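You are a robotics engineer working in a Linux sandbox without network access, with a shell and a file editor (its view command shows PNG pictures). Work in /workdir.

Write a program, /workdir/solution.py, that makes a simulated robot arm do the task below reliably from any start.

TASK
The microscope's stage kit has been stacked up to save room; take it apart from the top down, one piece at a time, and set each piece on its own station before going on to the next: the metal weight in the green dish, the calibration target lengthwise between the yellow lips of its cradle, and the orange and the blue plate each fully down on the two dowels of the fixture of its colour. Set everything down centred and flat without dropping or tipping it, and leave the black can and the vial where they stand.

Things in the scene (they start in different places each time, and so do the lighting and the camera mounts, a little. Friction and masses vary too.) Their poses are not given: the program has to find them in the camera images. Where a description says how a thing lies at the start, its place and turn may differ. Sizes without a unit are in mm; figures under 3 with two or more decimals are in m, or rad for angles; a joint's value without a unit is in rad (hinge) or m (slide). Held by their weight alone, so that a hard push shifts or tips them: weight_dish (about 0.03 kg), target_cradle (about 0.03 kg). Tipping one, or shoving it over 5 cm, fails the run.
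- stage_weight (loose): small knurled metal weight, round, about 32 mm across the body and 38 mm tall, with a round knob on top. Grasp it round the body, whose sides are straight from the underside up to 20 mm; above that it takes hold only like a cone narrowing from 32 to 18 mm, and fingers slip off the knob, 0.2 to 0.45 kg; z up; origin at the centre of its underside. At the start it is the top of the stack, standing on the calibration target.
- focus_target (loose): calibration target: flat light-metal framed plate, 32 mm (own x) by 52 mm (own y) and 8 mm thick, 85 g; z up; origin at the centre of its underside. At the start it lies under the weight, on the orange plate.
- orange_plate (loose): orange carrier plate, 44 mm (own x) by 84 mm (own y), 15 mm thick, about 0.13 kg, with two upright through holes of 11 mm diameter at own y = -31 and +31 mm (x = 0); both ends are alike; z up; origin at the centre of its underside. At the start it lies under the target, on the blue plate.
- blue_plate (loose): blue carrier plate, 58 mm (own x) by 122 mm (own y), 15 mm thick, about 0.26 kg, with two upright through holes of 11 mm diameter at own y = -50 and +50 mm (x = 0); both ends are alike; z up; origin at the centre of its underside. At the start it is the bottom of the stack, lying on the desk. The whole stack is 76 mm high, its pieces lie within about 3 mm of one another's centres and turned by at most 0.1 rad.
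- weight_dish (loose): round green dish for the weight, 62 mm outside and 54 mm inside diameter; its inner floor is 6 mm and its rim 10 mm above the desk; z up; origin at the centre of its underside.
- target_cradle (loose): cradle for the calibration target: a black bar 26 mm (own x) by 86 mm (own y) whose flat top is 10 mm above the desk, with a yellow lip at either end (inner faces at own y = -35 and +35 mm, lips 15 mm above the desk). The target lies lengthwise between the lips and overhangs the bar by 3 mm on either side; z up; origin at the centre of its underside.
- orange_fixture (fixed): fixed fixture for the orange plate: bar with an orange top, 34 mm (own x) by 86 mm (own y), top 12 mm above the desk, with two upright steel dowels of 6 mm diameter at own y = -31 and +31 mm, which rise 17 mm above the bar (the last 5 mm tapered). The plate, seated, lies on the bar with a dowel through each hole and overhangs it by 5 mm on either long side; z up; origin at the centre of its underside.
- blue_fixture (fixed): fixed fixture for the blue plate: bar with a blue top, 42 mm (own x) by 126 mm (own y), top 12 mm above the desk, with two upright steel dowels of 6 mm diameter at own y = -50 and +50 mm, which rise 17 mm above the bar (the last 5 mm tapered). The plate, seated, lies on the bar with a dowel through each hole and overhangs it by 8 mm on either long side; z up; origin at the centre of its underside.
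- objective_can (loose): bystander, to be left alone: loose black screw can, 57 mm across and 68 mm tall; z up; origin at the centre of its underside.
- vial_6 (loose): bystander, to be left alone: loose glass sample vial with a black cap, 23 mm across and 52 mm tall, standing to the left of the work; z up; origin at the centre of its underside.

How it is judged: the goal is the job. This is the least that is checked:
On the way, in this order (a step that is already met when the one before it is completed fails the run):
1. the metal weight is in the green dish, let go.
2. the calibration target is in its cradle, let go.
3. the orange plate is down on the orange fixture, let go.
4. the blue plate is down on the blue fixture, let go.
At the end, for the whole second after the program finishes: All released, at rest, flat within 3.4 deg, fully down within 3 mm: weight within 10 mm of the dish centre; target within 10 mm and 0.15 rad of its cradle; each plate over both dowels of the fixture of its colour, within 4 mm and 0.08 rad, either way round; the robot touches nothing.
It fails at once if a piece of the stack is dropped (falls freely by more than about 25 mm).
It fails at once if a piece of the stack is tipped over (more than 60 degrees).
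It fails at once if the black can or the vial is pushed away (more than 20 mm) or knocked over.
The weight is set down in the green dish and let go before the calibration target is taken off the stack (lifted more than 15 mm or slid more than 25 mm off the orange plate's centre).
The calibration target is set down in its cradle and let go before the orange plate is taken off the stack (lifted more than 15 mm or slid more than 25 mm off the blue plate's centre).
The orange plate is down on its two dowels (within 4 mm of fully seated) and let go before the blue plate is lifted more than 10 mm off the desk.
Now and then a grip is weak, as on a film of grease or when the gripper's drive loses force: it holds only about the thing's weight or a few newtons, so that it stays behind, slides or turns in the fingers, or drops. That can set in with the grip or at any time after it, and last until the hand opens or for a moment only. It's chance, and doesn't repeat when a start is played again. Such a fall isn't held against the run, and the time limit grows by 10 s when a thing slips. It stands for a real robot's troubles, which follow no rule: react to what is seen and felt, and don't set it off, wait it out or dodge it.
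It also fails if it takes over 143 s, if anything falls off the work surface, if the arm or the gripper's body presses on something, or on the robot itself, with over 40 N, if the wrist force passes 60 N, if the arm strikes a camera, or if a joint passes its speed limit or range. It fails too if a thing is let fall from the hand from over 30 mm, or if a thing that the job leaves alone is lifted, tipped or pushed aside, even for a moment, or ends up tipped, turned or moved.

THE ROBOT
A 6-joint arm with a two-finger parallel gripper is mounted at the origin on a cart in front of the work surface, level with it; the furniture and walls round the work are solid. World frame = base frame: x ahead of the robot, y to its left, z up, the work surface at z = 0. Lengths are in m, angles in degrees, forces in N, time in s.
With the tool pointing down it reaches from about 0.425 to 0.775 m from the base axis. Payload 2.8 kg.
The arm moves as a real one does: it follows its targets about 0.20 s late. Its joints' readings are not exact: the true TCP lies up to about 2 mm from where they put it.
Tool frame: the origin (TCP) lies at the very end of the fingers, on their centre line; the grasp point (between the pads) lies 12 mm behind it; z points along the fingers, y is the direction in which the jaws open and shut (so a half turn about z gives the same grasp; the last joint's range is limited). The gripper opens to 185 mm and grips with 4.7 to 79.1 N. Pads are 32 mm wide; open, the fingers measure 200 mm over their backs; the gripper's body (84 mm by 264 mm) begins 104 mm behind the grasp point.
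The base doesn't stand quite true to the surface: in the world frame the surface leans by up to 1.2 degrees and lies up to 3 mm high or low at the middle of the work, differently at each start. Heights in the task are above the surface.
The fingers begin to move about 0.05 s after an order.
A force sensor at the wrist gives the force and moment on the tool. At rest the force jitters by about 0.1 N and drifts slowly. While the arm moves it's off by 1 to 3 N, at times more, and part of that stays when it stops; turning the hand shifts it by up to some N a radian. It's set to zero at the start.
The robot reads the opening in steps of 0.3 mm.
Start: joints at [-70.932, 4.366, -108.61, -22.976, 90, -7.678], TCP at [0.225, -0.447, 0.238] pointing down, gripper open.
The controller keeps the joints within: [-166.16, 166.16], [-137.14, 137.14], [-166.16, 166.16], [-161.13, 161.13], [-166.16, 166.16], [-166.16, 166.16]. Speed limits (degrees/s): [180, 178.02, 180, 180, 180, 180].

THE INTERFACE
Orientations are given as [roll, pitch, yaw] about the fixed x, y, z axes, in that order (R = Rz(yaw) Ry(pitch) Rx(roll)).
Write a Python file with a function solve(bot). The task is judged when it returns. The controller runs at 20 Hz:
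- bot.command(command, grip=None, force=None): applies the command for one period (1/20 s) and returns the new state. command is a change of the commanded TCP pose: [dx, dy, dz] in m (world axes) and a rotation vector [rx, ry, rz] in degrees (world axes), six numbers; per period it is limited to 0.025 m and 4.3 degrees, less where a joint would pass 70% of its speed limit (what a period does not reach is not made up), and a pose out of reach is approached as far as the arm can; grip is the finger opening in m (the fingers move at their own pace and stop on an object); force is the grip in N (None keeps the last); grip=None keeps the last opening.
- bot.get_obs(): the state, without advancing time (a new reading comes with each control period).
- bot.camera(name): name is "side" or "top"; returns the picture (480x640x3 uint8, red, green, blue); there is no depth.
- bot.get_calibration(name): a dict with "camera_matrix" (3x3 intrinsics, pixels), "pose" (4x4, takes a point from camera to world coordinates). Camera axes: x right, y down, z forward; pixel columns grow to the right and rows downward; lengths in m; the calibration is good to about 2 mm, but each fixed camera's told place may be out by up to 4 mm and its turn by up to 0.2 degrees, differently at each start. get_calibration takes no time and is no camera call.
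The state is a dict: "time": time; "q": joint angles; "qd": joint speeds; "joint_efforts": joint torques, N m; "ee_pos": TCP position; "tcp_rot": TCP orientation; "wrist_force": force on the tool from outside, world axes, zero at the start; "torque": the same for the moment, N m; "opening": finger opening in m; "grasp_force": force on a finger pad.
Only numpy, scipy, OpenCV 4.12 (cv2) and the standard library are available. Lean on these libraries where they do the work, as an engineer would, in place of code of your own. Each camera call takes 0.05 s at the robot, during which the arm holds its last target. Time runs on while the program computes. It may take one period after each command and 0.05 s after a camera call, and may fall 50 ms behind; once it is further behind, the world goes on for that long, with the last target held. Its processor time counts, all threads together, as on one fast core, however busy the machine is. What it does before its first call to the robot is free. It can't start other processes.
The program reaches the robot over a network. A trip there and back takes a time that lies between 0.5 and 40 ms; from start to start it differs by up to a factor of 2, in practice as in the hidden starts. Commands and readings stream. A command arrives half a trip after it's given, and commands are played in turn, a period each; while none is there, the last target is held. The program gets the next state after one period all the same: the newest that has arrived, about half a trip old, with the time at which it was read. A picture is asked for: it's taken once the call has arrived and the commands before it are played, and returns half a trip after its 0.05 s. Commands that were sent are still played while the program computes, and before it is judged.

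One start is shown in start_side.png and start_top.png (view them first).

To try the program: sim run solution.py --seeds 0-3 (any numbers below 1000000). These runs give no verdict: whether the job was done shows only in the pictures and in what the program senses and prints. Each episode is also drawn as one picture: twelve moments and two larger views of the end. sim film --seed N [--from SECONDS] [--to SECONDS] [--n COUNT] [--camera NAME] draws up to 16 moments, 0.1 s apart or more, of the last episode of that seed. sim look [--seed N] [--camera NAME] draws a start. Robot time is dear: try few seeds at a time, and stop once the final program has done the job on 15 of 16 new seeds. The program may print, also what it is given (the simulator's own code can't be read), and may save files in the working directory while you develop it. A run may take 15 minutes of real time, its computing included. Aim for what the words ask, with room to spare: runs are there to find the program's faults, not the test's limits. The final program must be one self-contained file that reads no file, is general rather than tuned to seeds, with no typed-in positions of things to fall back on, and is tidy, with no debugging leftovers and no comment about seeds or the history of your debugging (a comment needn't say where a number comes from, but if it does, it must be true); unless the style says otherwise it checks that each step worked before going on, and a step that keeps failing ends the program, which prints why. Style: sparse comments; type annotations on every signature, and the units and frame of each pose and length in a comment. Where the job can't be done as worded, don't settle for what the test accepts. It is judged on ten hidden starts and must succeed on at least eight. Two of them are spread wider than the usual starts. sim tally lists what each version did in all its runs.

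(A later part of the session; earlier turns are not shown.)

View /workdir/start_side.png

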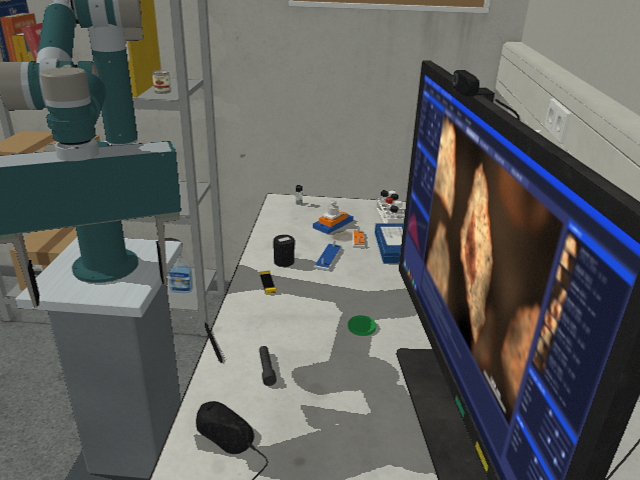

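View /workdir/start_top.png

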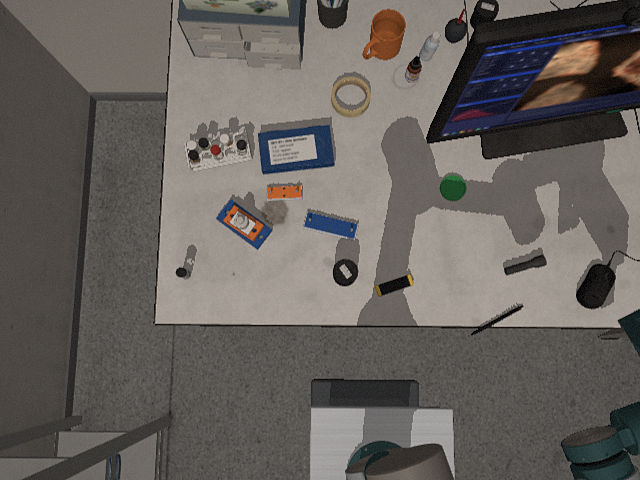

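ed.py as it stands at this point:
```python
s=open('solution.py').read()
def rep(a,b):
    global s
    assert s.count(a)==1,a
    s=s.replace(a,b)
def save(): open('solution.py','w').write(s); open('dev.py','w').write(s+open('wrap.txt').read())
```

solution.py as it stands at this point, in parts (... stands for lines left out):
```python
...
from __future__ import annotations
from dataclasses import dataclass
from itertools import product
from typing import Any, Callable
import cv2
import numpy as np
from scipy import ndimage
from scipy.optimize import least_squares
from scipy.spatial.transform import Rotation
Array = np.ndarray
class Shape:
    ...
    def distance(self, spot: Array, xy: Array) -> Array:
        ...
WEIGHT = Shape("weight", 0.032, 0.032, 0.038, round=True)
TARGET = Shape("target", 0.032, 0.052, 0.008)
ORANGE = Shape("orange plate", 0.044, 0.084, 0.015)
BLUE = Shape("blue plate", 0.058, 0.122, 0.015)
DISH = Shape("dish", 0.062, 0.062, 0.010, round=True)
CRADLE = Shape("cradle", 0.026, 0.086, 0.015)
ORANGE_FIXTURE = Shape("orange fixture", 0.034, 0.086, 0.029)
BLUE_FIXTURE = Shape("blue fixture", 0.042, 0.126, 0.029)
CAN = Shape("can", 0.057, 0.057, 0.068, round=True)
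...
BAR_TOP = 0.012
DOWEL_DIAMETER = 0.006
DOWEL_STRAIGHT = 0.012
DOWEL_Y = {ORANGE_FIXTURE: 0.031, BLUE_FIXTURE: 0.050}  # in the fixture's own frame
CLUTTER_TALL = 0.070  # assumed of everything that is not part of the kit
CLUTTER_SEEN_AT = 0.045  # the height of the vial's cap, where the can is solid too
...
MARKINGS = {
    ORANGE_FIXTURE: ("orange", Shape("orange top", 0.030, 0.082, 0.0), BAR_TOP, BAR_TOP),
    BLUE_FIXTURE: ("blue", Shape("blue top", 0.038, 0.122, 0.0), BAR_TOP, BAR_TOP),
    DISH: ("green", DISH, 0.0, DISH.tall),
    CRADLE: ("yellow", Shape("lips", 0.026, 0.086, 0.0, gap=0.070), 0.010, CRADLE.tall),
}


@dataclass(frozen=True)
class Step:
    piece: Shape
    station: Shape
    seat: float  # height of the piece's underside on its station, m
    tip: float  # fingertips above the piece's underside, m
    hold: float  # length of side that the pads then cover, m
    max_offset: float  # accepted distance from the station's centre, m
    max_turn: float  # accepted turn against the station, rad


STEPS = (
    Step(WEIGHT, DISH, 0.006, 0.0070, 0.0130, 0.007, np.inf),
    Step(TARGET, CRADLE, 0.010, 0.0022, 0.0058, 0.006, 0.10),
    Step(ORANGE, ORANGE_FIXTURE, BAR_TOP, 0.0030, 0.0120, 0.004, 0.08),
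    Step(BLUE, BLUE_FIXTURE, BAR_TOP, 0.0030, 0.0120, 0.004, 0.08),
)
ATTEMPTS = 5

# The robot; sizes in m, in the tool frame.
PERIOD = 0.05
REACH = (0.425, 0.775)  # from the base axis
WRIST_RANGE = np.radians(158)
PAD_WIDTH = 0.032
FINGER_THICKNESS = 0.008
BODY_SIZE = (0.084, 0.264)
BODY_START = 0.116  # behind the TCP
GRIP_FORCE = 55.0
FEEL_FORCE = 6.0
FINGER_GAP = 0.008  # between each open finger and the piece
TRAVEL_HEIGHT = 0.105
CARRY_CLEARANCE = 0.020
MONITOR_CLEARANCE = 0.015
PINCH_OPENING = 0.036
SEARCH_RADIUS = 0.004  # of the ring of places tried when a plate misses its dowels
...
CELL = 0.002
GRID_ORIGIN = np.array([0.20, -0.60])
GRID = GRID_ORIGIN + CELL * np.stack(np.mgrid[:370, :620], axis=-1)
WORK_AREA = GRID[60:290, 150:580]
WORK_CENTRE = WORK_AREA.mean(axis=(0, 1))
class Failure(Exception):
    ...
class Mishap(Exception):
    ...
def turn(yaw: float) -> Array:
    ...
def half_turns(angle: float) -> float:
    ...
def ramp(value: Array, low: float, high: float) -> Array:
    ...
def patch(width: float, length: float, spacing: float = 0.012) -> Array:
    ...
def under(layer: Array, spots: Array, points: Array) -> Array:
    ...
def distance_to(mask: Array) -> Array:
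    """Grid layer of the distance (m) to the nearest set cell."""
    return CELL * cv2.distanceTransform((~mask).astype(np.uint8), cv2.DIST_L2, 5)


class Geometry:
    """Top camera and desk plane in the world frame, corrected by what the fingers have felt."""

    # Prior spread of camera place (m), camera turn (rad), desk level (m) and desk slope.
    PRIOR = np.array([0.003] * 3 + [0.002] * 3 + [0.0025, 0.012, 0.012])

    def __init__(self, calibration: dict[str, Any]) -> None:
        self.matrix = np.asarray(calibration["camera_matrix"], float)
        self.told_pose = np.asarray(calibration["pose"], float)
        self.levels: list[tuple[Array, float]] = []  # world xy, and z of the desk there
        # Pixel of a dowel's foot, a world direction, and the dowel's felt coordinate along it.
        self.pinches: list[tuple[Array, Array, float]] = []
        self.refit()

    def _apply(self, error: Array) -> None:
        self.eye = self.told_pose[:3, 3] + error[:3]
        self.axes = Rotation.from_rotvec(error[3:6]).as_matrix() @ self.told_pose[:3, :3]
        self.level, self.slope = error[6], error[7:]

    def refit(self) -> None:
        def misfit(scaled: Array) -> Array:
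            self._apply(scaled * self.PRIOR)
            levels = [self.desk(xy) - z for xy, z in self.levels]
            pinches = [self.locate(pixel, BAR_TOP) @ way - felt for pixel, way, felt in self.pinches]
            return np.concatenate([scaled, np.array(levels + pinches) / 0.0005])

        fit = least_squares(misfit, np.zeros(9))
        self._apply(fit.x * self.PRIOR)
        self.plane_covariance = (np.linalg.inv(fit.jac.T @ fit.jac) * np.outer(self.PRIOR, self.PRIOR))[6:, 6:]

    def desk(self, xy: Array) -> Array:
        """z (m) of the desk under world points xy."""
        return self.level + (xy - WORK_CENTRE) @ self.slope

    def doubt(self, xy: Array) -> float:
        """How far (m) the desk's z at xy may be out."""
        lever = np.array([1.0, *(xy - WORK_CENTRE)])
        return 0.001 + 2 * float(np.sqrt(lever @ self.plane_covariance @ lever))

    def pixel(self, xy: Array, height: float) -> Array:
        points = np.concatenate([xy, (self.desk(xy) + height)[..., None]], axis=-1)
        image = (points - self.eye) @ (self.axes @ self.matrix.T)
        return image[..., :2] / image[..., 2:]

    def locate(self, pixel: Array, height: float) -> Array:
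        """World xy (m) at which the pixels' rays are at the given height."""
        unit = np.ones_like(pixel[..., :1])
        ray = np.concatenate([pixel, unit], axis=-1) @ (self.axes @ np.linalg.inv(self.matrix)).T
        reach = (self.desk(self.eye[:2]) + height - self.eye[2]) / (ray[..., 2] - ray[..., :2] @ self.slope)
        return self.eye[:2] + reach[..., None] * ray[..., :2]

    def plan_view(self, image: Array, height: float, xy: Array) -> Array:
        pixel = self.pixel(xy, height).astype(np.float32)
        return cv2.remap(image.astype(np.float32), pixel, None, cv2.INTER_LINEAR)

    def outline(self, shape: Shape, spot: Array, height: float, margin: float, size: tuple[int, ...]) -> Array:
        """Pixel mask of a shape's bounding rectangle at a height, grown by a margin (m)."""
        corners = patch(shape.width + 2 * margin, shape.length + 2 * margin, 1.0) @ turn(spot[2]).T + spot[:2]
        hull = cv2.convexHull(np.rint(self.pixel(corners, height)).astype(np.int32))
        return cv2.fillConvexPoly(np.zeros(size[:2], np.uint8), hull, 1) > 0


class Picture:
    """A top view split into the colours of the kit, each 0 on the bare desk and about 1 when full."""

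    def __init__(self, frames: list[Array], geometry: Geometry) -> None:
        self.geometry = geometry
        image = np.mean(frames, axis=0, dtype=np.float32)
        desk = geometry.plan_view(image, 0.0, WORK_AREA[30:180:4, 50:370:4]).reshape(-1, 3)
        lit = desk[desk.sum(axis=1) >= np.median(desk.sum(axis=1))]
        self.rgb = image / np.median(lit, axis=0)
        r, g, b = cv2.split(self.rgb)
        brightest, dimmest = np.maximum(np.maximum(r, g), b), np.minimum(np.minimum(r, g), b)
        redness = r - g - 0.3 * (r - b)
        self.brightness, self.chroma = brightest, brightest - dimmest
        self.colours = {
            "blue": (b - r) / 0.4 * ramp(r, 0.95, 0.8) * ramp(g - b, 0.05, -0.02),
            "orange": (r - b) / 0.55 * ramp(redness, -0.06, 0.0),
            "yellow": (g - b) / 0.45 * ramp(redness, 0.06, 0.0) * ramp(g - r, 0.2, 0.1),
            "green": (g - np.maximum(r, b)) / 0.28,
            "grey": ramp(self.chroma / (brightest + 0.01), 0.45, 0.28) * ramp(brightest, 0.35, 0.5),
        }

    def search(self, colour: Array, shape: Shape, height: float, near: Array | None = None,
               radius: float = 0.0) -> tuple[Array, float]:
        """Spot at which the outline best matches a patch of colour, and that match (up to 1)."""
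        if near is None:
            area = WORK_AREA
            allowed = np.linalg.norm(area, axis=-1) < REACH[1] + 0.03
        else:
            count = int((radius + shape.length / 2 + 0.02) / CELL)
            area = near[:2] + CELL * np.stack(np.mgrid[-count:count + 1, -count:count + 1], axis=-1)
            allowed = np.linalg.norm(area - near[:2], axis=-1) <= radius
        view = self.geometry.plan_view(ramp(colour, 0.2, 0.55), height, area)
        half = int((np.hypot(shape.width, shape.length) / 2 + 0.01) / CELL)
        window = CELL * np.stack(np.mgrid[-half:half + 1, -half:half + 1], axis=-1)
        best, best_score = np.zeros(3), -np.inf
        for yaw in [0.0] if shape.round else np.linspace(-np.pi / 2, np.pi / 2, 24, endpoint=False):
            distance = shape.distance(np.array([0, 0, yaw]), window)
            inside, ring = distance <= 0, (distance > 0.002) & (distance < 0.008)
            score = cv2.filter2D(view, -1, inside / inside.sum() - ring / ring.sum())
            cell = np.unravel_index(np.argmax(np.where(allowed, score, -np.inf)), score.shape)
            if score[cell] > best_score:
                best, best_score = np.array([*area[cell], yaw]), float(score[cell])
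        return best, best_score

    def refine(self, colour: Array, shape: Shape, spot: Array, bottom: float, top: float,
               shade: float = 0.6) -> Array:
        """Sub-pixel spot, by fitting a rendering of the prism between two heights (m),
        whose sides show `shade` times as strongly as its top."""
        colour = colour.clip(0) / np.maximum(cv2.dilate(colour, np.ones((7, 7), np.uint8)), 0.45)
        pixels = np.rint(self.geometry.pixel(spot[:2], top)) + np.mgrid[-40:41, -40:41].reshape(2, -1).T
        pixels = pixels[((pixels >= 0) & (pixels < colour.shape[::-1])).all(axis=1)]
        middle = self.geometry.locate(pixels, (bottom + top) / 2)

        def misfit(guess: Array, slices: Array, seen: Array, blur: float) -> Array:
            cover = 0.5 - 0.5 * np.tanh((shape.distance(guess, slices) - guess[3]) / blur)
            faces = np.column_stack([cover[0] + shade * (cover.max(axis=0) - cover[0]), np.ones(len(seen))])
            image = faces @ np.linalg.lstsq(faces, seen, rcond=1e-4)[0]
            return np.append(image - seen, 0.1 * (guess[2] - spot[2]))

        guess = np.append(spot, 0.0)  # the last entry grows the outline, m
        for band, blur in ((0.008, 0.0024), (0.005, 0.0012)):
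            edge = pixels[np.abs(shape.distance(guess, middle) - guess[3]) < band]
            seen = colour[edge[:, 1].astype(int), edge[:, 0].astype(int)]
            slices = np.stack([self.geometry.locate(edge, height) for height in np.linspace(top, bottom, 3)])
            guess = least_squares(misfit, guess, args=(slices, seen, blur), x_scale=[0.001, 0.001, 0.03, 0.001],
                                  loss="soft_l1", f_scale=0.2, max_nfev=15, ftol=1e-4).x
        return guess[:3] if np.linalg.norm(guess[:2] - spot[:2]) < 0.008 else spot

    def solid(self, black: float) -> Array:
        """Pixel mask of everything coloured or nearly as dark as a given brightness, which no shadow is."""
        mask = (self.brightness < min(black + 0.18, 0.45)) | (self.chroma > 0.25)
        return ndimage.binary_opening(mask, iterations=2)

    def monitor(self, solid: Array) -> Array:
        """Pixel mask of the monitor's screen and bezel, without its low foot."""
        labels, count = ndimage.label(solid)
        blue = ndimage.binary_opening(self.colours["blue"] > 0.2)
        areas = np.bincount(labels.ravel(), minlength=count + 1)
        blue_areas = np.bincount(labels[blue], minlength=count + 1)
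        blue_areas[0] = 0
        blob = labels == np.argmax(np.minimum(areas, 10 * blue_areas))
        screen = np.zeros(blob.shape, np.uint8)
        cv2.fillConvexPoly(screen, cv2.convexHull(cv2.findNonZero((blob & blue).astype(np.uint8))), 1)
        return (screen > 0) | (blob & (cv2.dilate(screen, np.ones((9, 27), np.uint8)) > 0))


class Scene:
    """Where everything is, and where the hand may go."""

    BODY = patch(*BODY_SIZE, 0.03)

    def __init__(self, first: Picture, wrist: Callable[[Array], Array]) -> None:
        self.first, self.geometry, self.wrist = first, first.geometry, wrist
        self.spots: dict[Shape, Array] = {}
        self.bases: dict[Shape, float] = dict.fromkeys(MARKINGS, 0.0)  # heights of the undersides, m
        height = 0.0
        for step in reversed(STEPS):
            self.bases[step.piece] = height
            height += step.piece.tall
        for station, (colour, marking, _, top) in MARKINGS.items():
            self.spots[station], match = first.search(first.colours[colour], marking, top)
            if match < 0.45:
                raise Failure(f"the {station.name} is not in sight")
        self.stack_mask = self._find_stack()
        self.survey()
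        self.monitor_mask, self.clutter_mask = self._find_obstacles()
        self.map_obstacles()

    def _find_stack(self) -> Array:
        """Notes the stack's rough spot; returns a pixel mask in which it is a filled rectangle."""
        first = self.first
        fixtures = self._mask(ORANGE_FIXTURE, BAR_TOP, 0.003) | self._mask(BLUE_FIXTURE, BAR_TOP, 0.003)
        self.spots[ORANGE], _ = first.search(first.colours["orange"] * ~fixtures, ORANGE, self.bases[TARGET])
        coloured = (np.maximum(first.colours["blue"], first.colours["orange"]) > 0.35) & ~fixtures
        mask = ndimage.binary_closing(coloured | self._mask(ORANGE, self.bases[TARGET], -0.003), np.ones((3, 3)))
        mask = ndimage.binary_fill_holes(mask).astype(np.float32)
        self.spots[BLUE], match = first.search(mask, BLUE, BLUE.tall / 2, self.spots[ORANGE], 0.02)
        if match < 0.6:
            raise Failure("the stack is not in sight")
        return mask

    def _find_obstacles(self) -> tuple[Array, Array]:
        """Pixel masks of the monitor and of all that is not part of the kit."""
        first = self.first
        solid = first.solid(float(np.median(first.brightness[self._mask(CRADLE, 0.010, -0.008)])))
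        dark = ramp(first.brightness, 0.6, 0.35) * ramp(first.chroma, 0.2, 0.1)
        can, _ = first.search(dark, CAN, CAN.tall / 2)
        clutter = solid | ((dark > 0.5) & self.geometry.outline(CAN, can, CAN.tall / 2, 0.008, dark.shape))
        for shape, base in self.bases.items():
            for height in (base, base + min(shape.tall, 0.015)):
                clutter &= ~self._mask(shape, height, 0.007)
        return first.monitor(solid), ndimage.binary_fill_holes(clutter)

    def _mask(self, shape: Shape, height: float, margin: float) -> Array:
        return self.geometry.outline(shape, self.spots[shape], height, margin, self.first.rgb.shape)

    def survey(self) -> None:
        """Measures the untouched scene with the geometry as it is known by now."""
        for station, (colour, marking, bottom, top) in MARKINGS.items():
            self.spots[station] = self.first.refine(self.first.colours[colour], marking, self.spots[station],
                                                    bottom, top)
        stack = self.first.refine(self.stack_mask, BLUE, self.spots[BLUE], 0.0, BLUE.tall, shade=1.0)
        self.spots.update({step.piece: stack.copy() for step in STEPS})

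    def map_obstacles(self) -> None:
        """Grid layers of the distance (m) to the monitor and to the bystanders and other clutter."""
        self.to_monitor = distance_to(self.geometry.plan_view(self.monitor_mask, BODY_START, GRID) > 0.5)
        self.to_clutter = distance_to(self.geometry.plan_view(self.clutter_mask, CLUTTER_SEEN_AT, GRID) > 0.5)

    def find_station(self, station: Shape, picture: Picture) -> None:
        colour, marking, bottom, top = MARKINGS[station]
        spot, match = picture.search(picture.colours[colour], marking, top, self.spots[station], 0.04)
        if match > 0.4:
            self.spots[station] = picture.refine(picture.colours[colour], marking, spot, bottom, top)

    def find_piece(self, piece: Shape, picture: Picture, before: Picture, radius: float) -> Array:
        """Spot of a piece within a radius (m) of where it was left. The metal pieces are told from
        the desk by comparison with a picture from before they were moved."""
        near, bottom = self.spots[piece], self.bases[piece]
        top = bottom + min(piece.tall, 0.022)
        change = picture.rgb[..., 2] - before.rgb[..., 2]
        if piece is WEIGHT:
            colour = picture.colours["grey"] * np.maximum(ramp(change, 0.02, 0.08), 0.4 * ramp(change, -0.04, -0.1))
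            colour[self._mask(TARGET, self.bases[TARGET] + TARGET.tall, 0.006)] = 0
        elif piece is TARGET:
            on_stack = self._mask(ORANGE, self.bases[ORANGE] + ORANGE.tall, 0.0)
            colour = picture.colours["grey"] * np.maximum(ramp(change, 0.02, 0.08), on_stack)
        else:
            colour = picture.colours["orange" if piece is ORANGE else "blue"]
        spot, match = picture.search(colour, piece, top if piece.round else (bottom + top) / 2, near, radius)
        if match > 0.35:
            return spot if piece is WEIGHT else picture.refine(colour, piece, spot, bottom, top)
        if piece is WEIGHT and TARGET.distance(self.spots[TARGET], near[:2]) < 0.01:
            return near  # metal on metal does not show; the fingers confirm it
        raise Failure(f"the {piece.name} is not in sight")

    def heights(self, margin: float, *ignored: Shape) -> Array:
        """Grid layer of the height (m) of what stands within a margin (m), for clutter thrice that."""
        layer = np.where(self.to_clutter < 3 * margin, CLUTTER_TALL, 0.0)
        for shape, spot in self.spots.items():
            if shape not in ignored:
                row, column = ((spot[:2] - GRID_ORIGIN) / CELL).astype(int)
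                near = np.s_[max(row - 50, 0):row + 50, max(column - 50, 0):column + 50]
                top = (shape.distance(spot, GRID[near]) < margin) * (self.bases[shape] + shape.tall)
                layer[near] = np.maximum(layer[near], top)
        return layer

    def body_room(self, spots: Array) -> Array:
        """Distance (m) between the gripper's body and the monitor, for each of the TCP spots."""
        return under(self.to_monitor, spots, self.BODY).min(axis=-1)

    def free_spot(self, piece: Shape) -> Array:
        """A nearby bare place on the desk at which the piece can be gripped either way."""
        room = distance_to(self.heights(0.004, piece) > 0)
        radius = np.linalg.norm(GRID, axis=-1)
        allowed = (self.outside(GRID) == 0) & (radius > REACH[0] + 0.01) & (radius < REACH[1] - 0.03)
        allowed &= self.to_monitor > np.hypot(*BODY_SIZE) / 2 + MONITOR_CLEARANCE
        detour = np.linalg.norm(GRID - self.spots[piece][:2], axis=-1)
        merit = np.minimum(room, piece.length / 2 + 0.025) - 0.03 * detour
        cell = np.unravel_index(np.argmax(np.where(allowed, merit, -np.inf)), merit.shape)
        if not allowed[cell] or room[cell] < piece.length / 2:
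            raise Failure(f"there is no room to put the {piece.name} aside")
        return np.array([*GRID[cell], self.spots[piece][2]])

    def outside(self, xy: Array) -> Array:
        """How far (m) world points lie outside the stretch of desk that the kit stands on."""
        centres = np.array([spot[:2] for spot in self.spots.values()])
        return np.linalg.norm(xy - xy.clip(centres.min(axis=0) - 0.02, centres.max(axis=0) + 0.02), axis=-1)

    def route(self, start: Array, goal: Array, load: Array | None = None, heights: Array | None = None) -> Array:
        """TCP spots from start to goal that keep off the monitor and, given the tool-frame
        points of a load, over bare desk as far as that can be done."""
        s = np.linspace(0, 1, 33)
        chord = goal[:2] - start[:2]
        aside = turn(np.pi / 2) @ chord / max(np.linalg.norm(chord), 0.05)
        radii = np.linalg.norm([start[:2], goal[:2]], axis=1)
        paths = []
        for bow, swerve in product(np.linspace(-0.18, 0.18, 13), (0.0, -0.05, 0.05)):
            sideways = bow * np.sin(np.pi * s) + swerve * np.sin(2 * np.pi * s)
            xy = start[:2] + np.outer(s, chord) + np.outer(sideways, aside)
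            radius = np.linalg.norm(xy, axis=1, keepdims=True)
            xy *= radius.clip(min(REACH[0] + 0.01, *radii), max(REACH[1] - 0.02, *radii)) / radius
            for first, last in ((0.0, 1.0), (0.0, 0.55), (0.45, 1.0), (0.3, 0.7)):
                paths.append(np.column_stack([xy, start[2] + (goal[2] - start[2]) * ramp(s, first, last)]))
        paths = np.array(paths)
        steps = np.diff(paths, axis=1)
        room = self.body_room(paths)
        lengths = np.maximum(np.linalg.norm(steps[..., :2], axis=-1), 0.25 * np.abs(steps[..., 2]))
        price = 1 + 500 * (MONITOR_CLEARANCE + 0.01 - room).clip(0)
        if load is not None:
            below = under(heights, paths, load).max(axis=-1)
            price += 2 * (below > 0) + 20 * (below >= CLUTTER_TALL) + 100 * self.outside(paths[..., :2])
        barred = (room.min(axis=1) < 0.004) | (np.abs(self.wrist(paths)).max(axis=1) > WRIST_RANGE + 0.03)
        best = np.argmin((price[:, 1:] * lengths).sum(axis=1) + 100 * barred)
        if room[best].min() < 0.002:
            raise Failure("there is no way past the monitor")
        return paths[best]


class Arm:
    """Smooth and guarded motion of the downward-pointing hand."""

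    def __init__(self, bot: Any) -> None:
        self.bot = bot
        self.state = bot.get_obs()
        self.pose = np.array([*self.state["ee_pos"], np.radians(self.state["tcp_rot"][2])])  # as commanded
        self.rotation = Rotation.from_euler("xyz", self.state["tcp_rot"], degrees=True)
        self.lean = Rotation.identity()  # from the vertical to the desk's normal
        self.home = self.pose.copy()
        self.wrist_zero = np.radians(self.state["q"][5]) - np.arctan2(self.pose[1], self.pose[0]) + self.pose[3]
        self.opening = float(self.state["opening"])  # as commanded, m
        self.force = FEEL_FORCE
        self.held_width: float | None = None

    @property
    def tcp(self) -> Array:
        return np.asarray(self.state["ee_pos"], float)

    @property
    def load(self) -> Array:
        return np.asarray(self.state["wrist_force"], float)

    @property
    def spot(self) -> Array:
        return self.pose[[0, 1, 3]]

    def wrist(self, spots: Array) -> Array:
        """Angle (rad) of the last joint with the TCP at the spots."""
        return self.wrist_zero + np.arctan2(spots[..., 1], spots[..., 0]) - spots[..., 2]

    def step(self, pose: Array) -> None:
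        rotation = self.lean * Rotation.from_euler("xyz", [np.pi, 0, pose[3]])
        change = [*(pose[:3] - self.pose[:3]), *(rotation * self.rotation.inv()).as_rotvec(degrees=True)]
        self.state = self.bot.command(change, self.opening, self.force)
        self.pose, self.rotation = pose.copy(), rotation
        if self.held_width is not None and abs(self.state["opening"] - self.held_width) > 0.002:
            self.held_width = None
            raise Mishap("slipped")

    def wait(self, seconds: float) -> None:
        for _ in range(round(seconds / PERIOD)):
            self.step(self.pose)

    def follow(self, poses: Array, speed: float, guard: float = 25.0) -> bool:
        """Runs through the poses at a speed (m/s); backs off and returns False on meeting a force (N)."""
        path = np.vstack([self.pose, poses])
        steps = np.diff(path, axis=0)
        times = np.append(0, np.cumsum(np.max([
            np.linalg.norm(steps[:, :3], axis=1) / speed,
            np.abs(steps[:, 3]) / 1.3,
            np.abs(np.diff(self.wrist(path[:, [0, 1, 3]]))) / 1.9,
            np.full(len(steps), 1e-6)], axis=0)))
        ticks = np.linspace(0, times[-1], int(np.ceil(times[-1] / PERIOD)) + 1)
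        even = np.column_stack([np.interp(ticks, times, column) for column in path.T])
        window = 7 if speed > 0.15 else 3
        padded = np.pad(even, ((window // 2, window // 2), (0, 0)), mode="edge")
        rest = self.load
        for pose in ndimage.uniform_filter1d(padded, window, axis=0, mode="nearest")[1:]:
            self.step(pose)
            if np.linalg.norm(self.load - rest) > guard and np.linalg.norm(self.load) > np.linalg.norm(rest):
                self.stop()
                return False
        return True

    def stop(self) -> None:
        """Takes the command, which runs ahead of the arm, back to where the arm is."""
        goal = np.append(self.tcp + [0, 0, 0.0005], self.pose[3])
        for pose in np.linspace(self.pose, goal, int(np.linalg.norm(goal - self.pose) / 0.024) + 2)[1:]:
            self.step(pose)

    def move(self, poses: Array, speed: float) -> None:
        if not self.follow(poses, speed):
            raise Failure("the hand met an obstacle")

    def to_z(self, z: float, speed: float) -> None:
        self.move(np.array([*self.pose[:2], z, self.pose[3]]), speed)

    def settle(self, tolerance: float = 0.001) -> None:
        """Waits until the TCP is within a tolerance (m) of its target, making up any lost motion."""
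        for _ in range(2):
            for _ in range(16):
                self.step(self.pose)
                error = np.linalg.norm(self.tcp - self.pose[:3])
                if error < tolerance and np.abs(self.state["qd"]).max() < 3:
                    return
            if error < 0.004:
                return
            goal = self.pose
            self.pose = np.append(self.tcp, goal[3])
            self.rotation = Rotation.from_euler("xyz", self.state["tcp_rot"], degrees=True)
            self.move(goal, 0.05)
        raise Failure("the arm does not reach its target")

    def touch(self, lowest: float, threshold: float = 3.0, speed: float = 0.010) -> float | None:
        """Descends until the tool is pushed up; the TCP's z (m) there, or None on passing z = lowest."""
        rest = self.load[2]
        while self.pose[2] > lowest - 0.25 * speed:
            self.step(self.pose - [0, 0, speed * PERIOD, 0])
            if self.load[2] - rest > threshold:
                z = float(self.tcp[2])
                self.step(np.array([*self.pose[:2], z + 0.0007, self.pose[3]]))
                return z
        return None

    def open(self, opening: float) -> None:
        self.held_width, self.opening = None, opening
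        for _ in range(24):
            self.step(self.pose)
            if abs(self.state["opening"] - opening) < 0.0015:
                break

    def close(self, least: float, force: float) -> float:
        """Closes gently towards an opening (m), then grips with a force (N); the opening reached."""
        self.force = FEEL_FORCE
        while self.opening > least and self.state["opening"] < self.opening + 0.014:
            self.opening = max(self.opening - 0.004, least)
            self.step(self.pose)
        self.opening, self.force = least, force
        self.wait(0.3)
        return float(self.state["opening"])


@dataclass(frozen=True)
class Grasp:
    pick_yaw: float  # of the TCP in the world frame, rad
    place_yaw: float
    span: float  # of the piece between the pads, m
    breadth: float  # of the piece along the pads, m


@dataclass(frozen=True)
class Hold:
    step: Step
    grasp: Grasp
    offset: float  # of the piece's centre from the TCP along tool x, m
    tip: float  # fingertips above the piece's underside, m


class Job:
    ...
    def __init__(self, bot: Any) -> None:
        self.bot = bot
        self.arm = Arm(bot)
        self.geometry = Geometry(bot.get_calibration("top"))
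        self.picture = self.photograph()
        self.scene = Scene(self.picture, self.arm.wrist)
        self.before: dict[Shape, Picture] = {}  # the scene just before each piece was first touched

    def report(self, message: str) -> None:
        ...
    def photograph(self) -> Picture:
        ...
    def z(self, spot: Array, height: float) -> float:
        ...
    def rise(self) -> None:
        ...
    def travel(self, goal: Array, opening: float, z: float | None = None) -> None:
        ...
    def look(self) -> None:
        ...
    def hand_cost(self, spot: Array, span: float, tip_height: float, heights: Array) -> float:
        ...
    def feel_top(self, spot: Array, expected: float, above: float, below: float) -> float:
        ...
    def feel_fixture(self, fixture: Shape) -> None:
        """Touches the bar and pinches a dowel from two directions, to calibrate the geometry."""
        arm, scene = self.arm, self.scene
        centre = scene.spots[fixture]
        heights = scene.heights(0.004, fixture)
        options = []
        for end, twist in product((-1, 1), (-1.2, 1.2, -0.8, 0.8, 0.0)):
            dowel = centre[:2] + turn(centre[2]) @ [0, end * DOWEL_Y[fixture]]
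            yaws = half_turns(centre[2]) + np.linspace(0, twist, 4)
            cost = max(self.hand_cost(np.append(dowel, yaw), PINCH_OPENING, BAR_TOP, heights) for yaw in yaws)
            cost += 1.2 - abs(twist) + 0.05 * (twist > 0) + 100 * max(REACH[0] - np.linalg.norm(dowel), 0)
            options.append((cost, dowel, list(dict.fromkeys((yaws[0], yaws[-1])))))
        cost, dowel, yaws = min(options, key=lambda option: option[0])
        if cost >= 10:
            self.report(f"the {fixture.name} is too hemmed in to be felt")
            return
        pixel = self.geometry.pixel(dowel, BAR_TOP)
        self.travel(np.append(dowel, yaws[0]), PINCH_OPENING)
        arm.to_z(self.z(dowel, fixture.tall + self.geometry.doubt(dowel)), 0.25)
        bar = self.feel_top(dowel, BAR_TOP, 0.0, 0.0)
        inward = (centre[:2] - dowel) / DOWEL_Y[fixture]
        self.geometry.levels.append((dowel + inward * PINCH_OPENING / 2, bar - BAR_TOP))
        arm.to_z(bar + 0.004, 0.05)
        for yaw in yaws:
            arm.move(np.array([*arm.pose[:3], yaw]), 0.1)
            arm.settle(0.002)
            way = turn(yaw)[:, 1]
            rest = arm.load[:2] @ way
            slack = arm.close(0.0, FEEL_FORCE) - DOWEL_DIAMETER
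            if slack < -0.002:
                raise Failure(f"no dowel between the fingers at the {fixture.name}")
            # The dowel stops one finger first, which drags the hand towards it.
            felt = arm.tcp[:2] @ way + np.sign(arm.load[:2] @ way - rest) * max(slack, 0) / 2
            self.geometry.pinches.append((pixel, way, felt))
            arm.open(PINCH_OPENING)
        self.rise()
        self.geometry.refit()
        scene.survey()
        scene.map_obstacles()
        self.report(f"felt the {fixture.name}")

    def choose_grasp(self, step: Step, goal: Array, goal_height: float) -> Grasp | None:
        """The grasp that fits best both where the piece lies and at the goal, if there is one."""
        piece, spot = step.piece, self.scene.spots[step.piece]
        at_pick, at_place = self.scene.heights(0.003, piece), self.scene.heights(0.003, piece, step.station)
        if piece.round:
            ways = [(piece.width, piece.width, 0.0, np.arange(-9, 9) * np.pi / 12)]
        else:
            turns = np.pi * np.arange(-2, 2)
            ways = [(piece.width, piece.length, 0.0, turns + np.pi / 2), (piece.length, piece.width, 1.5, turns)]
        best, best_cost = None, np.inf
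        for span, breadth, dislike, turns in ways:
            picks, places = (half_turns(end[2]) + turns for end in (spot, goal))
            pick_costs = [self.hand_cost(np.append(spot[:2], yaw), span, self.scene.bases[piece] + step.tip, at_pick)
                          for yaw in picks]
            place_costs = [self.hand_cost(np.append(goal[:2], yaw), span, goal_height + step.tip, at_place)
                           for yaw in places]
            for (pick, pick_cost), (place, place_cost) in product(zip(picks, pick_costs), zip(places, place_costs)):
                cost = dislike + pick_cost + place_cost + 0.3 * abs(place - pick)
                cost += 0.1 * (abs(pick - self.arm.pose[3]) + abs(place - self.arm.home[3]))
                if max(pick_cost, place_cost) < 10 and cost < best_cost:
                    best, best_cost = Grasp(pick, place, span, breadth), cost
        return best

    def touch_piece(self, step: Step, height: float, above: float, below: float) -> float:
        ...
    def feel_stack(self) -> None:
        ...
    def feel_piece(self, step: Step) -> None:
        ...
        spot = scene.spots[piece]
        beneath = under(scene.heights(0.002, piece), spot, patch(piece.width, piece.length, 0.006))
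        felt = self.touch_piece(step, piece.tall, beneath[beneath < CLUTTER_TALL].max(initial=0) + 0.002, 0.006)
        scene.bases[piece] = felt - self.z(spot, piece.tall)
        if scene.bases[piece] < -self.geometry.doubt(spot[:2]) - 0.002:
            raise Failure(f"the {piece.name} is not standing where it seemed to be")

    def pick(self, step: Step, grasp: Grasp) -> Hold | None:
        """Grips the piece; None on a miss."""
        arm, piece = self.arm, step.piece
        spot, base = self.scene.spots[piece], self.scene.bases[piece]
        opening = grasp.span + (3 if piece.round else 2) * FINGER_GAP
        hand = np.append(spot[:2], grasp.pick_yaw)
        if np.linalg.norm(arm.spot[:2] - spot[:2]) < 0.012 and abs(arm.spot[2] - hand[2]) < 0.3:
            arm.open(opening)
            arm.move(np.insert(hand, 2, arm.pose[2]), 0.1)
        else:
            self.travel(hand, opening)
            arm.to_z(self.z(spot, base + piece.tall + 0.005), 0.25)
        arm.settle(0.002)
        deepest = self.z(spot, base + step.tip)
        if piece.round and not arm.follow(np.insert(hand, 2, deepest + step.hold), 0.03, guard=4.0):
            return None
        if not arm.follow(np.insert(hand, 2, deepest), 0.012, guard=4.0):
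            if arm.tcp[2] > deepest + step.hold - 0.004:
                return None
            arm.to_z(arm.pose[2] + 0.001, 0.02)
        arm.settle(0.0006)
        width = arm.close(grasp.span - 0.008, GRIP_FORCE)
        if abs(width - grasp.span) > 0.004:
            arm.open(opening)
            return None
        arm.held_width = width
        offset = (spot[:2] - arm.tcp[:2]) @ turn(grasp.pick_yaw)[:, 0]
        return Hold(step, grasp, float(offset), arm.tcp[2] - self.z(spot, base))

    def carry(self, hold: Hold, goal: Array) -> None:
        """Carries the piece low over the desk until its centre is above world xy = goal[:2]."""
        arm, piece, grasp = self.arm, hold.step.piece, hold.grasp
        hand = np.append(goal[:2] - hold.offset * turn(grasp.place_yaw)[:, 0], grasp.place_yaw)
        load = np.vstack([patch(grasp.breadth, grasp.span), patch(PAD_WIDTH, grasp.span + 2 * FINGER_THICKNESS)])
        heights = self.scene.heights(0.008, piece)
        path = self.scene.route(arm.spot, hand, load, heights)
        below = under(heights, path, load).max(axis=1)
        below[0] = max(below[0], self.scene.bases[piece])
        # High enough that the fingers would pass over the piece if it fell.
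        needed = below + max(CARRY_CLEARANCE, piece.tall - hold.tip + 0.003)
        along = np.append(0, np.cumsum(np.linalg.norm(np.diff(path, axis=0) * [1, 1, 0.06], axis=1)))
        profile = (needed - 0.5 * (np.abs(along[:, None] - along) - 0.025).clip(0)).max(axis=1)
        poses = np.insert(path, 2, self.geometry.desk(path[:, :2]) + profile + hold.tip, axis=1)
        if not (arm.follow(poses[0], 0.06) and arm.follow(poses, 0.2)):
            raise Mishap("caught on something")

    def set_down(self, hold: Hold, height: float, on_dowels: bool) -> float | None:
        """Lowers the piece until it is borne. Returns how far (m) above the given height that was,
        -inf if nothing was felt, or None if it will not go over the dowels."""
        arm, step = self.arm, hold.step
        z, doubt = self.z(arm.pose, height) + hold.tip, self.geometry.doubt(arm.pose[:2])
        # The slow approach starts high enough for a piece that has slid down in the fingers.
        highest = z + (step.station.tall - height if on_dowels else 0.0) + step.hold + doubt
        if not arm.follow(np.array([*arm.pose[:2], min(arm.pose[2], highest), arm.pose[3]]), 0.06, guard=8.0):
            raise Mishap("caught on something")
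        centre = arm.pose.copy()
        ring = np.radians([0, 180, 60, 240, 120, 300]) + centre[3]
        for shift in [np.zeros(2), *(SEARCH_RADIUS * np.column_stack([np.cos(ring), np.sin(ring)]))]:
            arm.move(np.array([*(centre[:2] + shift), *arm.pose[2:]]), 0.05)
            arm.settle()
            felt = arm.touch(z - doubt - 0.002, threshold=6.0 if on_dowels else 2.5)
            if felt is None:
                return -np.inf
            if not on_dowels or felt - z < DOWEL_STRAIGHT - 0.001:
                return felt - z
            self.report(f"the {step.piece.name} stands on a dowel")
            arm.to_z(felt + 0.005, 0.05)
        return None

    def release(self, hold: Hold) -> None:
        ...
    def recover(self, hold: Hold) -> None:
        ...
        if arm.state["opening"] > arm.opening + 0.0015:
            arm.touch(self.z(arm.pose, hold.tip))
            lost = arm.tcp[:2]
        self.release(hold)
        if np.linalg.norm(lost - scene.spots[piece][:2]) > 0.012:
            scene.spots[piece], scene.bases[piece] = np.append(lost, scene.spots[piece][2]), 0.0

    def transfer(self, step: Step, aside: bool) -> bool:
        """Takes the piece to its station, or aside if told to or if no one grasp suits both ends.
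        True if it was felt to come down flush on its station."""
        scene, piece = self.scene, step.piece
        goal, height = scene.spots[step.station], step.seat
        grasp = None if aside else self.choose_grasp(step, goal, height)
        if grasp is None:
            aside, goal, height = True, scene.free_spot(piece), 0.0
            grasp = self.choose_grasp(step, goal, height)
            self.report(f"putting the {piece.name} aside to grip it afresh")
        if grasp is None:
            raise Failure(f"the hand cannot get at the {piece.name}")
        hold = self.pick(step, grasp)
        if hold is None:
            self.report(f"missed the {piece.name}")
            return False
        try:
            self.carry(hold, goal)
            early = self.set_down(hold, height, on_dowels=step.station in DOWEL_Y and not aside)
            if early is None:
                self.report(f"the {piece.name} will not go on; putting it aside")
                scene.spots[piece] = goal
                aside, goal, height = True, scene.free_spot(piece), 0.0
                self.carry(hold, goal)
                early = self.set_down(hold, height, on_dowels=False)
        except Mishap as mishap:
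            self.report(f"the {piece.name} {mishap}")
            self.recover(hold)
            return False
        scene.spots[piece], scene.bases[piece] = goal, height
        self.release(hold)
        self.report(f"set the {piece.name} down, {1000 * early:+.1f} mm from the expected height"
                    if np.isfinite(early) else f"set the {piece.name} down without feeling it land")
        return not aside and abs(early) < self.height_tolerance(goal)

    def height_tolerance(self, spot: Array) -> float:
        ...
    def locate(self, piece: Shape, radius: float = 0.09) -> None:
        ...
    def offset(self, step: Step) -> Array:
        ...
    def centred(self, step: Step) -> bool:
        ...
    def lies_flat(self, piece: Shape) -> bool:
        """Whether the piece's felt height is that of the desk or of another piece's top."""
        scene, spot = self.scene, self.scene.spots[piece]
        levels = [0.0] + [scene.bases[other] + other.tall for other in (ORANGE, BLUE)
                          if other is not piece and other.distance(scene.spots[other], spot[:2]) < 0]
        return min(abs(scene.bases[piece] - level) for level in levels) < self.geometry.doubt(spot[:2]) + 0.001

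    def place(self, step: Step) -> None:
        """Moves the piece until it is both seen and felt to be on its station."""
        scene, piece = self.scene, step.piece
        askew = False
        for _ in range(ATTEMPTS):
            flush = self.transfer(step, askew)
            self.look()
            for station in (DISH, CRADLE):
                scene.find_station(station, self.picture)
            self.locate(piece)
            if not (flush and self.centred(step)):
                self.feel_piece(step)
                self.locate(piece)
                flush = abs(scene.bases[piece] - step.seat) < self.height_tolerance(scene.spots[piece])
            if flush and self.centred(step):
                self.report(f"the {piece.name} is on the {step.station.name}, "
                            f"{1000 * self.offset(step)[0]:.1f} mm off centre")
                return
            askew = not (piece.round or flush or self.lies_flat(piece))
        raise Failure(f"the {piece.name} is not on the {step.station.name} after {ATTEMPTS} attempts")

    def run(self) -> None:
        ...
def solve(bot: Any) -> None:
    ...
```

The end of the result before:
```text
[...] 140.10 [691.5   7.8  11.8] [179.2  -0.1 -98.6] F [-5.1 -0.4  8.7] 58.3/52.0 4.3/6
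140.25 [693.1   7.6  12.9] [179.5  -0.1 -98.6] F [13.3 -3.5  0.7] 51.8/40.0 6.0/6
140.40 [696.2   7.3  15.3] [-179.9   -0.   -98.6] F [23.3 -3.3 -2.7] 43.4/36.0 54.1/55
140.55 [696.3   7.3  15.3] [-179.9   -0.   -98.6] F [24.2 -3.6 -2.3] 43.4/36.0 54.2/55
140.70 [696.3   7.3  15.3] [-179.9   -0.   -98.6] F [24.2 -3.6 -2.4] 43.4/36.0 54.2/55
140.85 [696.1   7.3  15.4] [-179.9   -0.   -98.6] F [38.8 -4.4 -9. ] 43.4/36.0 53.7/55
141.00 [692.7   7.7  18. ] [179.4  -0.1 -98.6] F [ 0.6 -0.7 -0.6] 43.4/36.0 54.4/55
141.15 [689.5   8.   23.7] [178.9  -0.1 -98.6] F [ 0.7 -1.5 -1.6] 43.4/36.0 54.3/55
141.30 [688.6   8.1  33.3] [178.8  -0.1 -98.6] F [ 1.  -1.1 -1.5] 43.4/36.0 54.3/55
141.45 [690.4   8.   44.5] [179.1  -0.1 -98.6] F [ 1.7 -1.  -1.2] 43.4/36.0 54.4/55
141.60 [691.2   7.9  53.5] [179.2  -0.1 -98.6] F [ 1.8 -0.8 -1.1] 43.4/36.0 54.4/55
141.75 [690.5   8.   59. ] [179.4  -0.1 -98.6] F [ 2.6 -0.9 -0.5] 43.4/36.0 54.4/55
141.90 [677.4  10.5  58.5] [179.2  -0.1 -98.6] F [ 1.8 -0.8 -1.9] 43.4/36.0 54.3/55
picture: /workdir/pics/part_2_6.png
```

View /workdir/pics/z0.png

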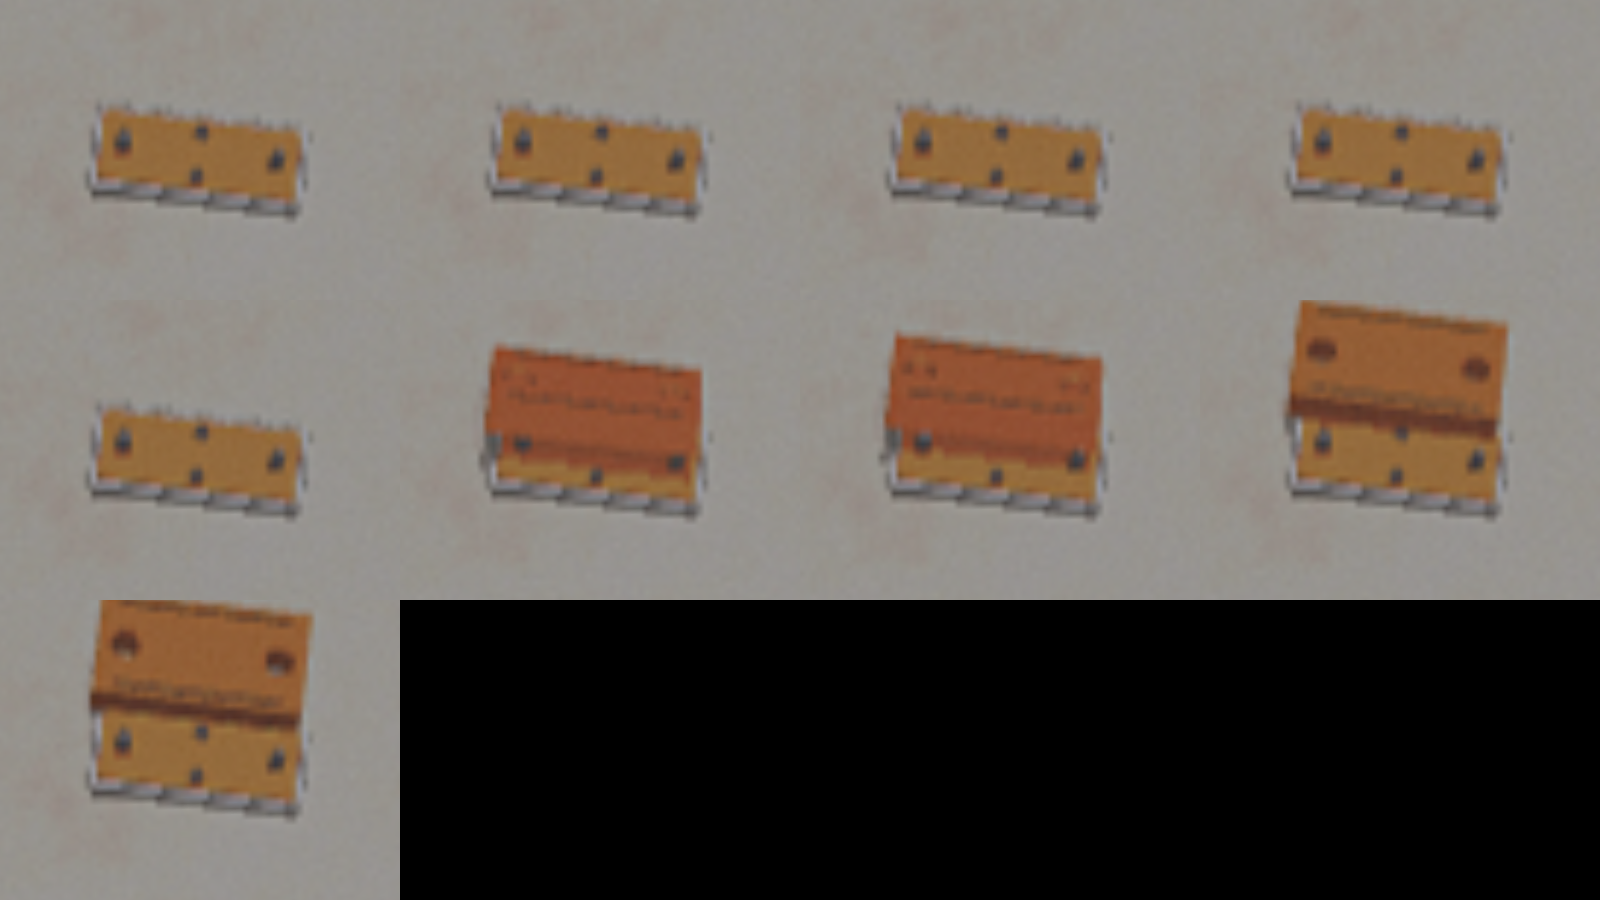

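```bash
cd /workdir; python3 - <<'E'
from ed import *
import ed
rep('''    def close(self, least: float, force: float) -> float:
        """Closes gently towards an opening (m), then grips with a force (N); the opening reached."""
''','''    def close(self, least: float) -> float:
        """Closes gently towards an opening (m); the opening reached."""
''')
rep('''        self.opening, self.force = least, force
        self.wait(0.3)
        return float(self.state["opening"])
''','''        self.opening = least
        self.wait(0.25)
        return float(self.state["opening"])

    def grip(self) -> None:
        """Squeezes, and from then on watches for the piece leaving the fingers."""
        self.force = GRIP_FORCE
        self.wait(0.2)
        self.held_width = float(self.state["opening"])
''')
rep("arm.close(0.0, FEEL_FORCE)","arm.close(0.0)")
rep('''        deepest = self.z(spot, base + step.tip)
''','''        deepest = self.z(spot, base + step.tip)
        sweep = patch(PAD_WIDTH, opening + 2 * FINGER_THICKNESS, 0.005) @ turn(hand[2]).T + hand[:2]
        if any(fixture.distance(self.scene.spots[fixture], sweep).min() < 0.002 for fixture in DOWEL_Y):
            deepest = max(deepest, self.z(spot, BAR_TOP + 0.002))
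''')
rep('''        width = arm.close(grasp.span - 0.008, GRIP_FORCE)
        if abs(width - grasp.span) > 0.004:
            arm.open(opening)
            return None
        arm.held_width = width
        offset = (spot[:2] - arm.tcp[:2]) @ turn(grasp.pick_yaw)[:, 0]
        return Hold(step, grasp, float(offset), arm.tcp[2] - self.z(spot, base))
''','''        rest = arm.load
        width = arm.close(grasp.span - 0.008)
        blocked = np.linalg.norm((arm.load - rest)[:2]) > 1.4 * FEEL_FORCE
        if blocked or not -0.004 < width - grasp.span < 0.006:
            arm.open(opening)
            return None
        arm.grip()
        offset = (spot[:2] - arm.tcp[:2]) @ turn(grasp.pick_yaw)[:, 0]
        return Hold(step, grasp, float(offset), arm.tcp[2] - self.z(spot, base), max(base, 0.0) if askew else 0.0)
''')
rep("def pick(self, step: Step, grasp: Grasp) -> Hold | None:","def pick(self, step: Step, grasp: Grasp, askew: bool) -> Hold | None:")
rep('''    tip: float  # fingertips above the piece's underside, m


class Job''','''    tip: float  # fingertips above the piece's underside, m
    droop: float  # how much lower an edge may hang if it was gripped askew, m


class Job''')
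rep('''        below[0] = max(below[0], self.scene.bases[piece])
''','''        below[0] = max(below[0], self.scene.bases[piece] - hold.droop)
''')
rep("needed = below + max(","needed = below + hold.droop + max(")
rep("+ step.hold + doubt\n","+ step.hold + hold.droop + doubt\n")
rep("felt = arm.touch(z - doubt - 0.002, threshold","felt = arm.touch(z - doubt - 0.002, threshold")
rep('''    def transfer(self, step: Step, aside: bool) -> bool:
        """Takes the piece to its station, or aside if told to or if no one grasp suits both ends.
        True if it was felt to come down flush on its station."""
        scene, piece = self.scene, step.piece
        goal, height = scene.spots[step.station], step.seat
        grasp = None if aside else''','''    def transfer(self, step: Step, askew: bool) -> bool:
        """Takes the piece to its station, or aside if it lies askew or no one grasp suits both ends.
        True if it was felt to come down on the bare desk or flush on its station."""
        scene, piece = self.scene, step.piece
        aside, goal, height = False, scene.spots[step.station], step.seat
        grasp = None if askew else''')
rep('''        hold = self.pick(step, grasp)
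''','''        hold = self.pick(step, grasp, askew)
        self.wanted_span = None if hold else grasp.breadth
''')
rep("        return not aside and abs(early) < self.height_tolerance(goal)","        return abs(early) < (np.inf if aside else self.height_tolerance(goal))")
rep('''            flush = self.transfer(step, askew)
''','''            landed = self.transfer(step, askew)
''')
rep('''            if not (flush and self.centred(step)):
                self.feel_piece(step)
                self.locate(piece)
                flush = abs(scene.bases[piece] - step.seat) < self.height_tolerance(scene.spots[piece])
''','''            if not landed or (scene.bases[piece] > 0 and not self.centred(step)):
                self.feel_piece(step)
                self.locate(piece)
            flush = abs(scene.bases[piece] - step.seat) < self.height_tolerance(scene.spots[piece])
''')
rep('''            askew = not (piece.round or flush or self.lies_flat(piece))
''','''            askew = not (piece.round or self.lies_flat(piece) or (flush and self.offset(step)[0] < 0.01))
            if askew and self.wanted_span is None:
                self.wanted_span = self.level_span(piece)
''')
rep('''    def place(self, step''','''    def level_span(self, piece: Shape) -> float:
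        """The span (m) of a leaning piece that is still level, judged by where it is propped up."""
        points = patch(piece.width, piece.length, 0.004)
        props = under(self.scene.heights(0.0, piece), self.scene.spots[piece], points)
        across, along = np.abs(props @ points) / (props.sum() + 1e-6) / [piece.width, piece.length]
        return piece.length if across > along + 0.03 else piece.width

    def place(self, step''')
rep('''        askew = False
''','''        askew, self.wanted_span = False, None
''')
rep('''                cost += 0.1 * (abs(pick''','''                cost += 7.0 * (self.wanted_span not in (None, span))
                cost += 0.1 * (abs(pick''')
rep("before each piece was first touched\n","before each piece was first touched\n        self.wanted_span: float | None = None  # m; set after a miss and for a leaning piece\n")
rep("ATTEMPTS = 5","ATTEMPTS = 6")
save()
E
cat > inj2.txt <<'E'

import dataclasses
_pick=Job.pick;_todo={ORANGE:0.008}
def pick(self,step,grasp,askew):
    h=_pick(self,step,grasp,askew)
    if h and step.piece in _todo: h=dataclasses.replace(h,offset=h.offset+_todo.pop(step.piece))
    return h
Job.pick=pick
_rep=Job.report;_once=[1]
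def report(self,m):
    _rep(self,m)
    if 'stands on a dowel' in m and _once:
        _once.pop();self.arm.opening=.06;self.arm.wait(.5)
Job.report=report
E
cat solution.py inj2.txt wrap.txt > d2.py; sim run d2.py --seeds 6
```

```text
seed 6: ran (118.34 s, 2.27 s of it while the program computed)
  peaks (forces smoothed over 0.04 s; joint_speed as a share of its limit): {'wrist_N': 29.22, 'joint_speed': 0.48}
  printed:
    key 551_179
       9.3 s  felt the blue fixture
      18.5 s  felt the orange fixture
      31.8 s  set the weight down, -0.1 mm from the expected height
      34.2 s  the weight is on the dish, 2.8 mm off centre
      45.2 s  set the target down, -0.4 mm from the expected height
      47.5 s  the target is on the cradle, 1.6 mm off centre
      58.8 s  the orange plate stands on a dowel
      58.9 s  the orange plate slipped
      69.7 s  putting the orange plate aside to grip it afresh
      81.4 s  set the orange plate down, +6.9 mm from the expected height
      96.7 s  set the orange plate down, -0.2 mm from the expected height
      99.4 s  the orange plate is on the orange fixture, 1.2 mm off centre
     113.8 s  set the blue plate down, -0.3 mm from the expected height
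     116.0 s  the blue plate is on the blue fixture, 2.8 mm off centre
     116.6 s  all four pieces are on their stations
    resid mm [-0.2, 0.1, 0.2, -0.1] [-0.0, 0.1, -0.1] slope [-0.0141  0.002 ]
    peak 4.7 [-15.7   5.3  27.3]
    force lost []
    min room 0.02239380031824112 q6 93.29876679308408
seed 6 drawn, picture: /workdir/pics/film_24_6.png
1 run
```

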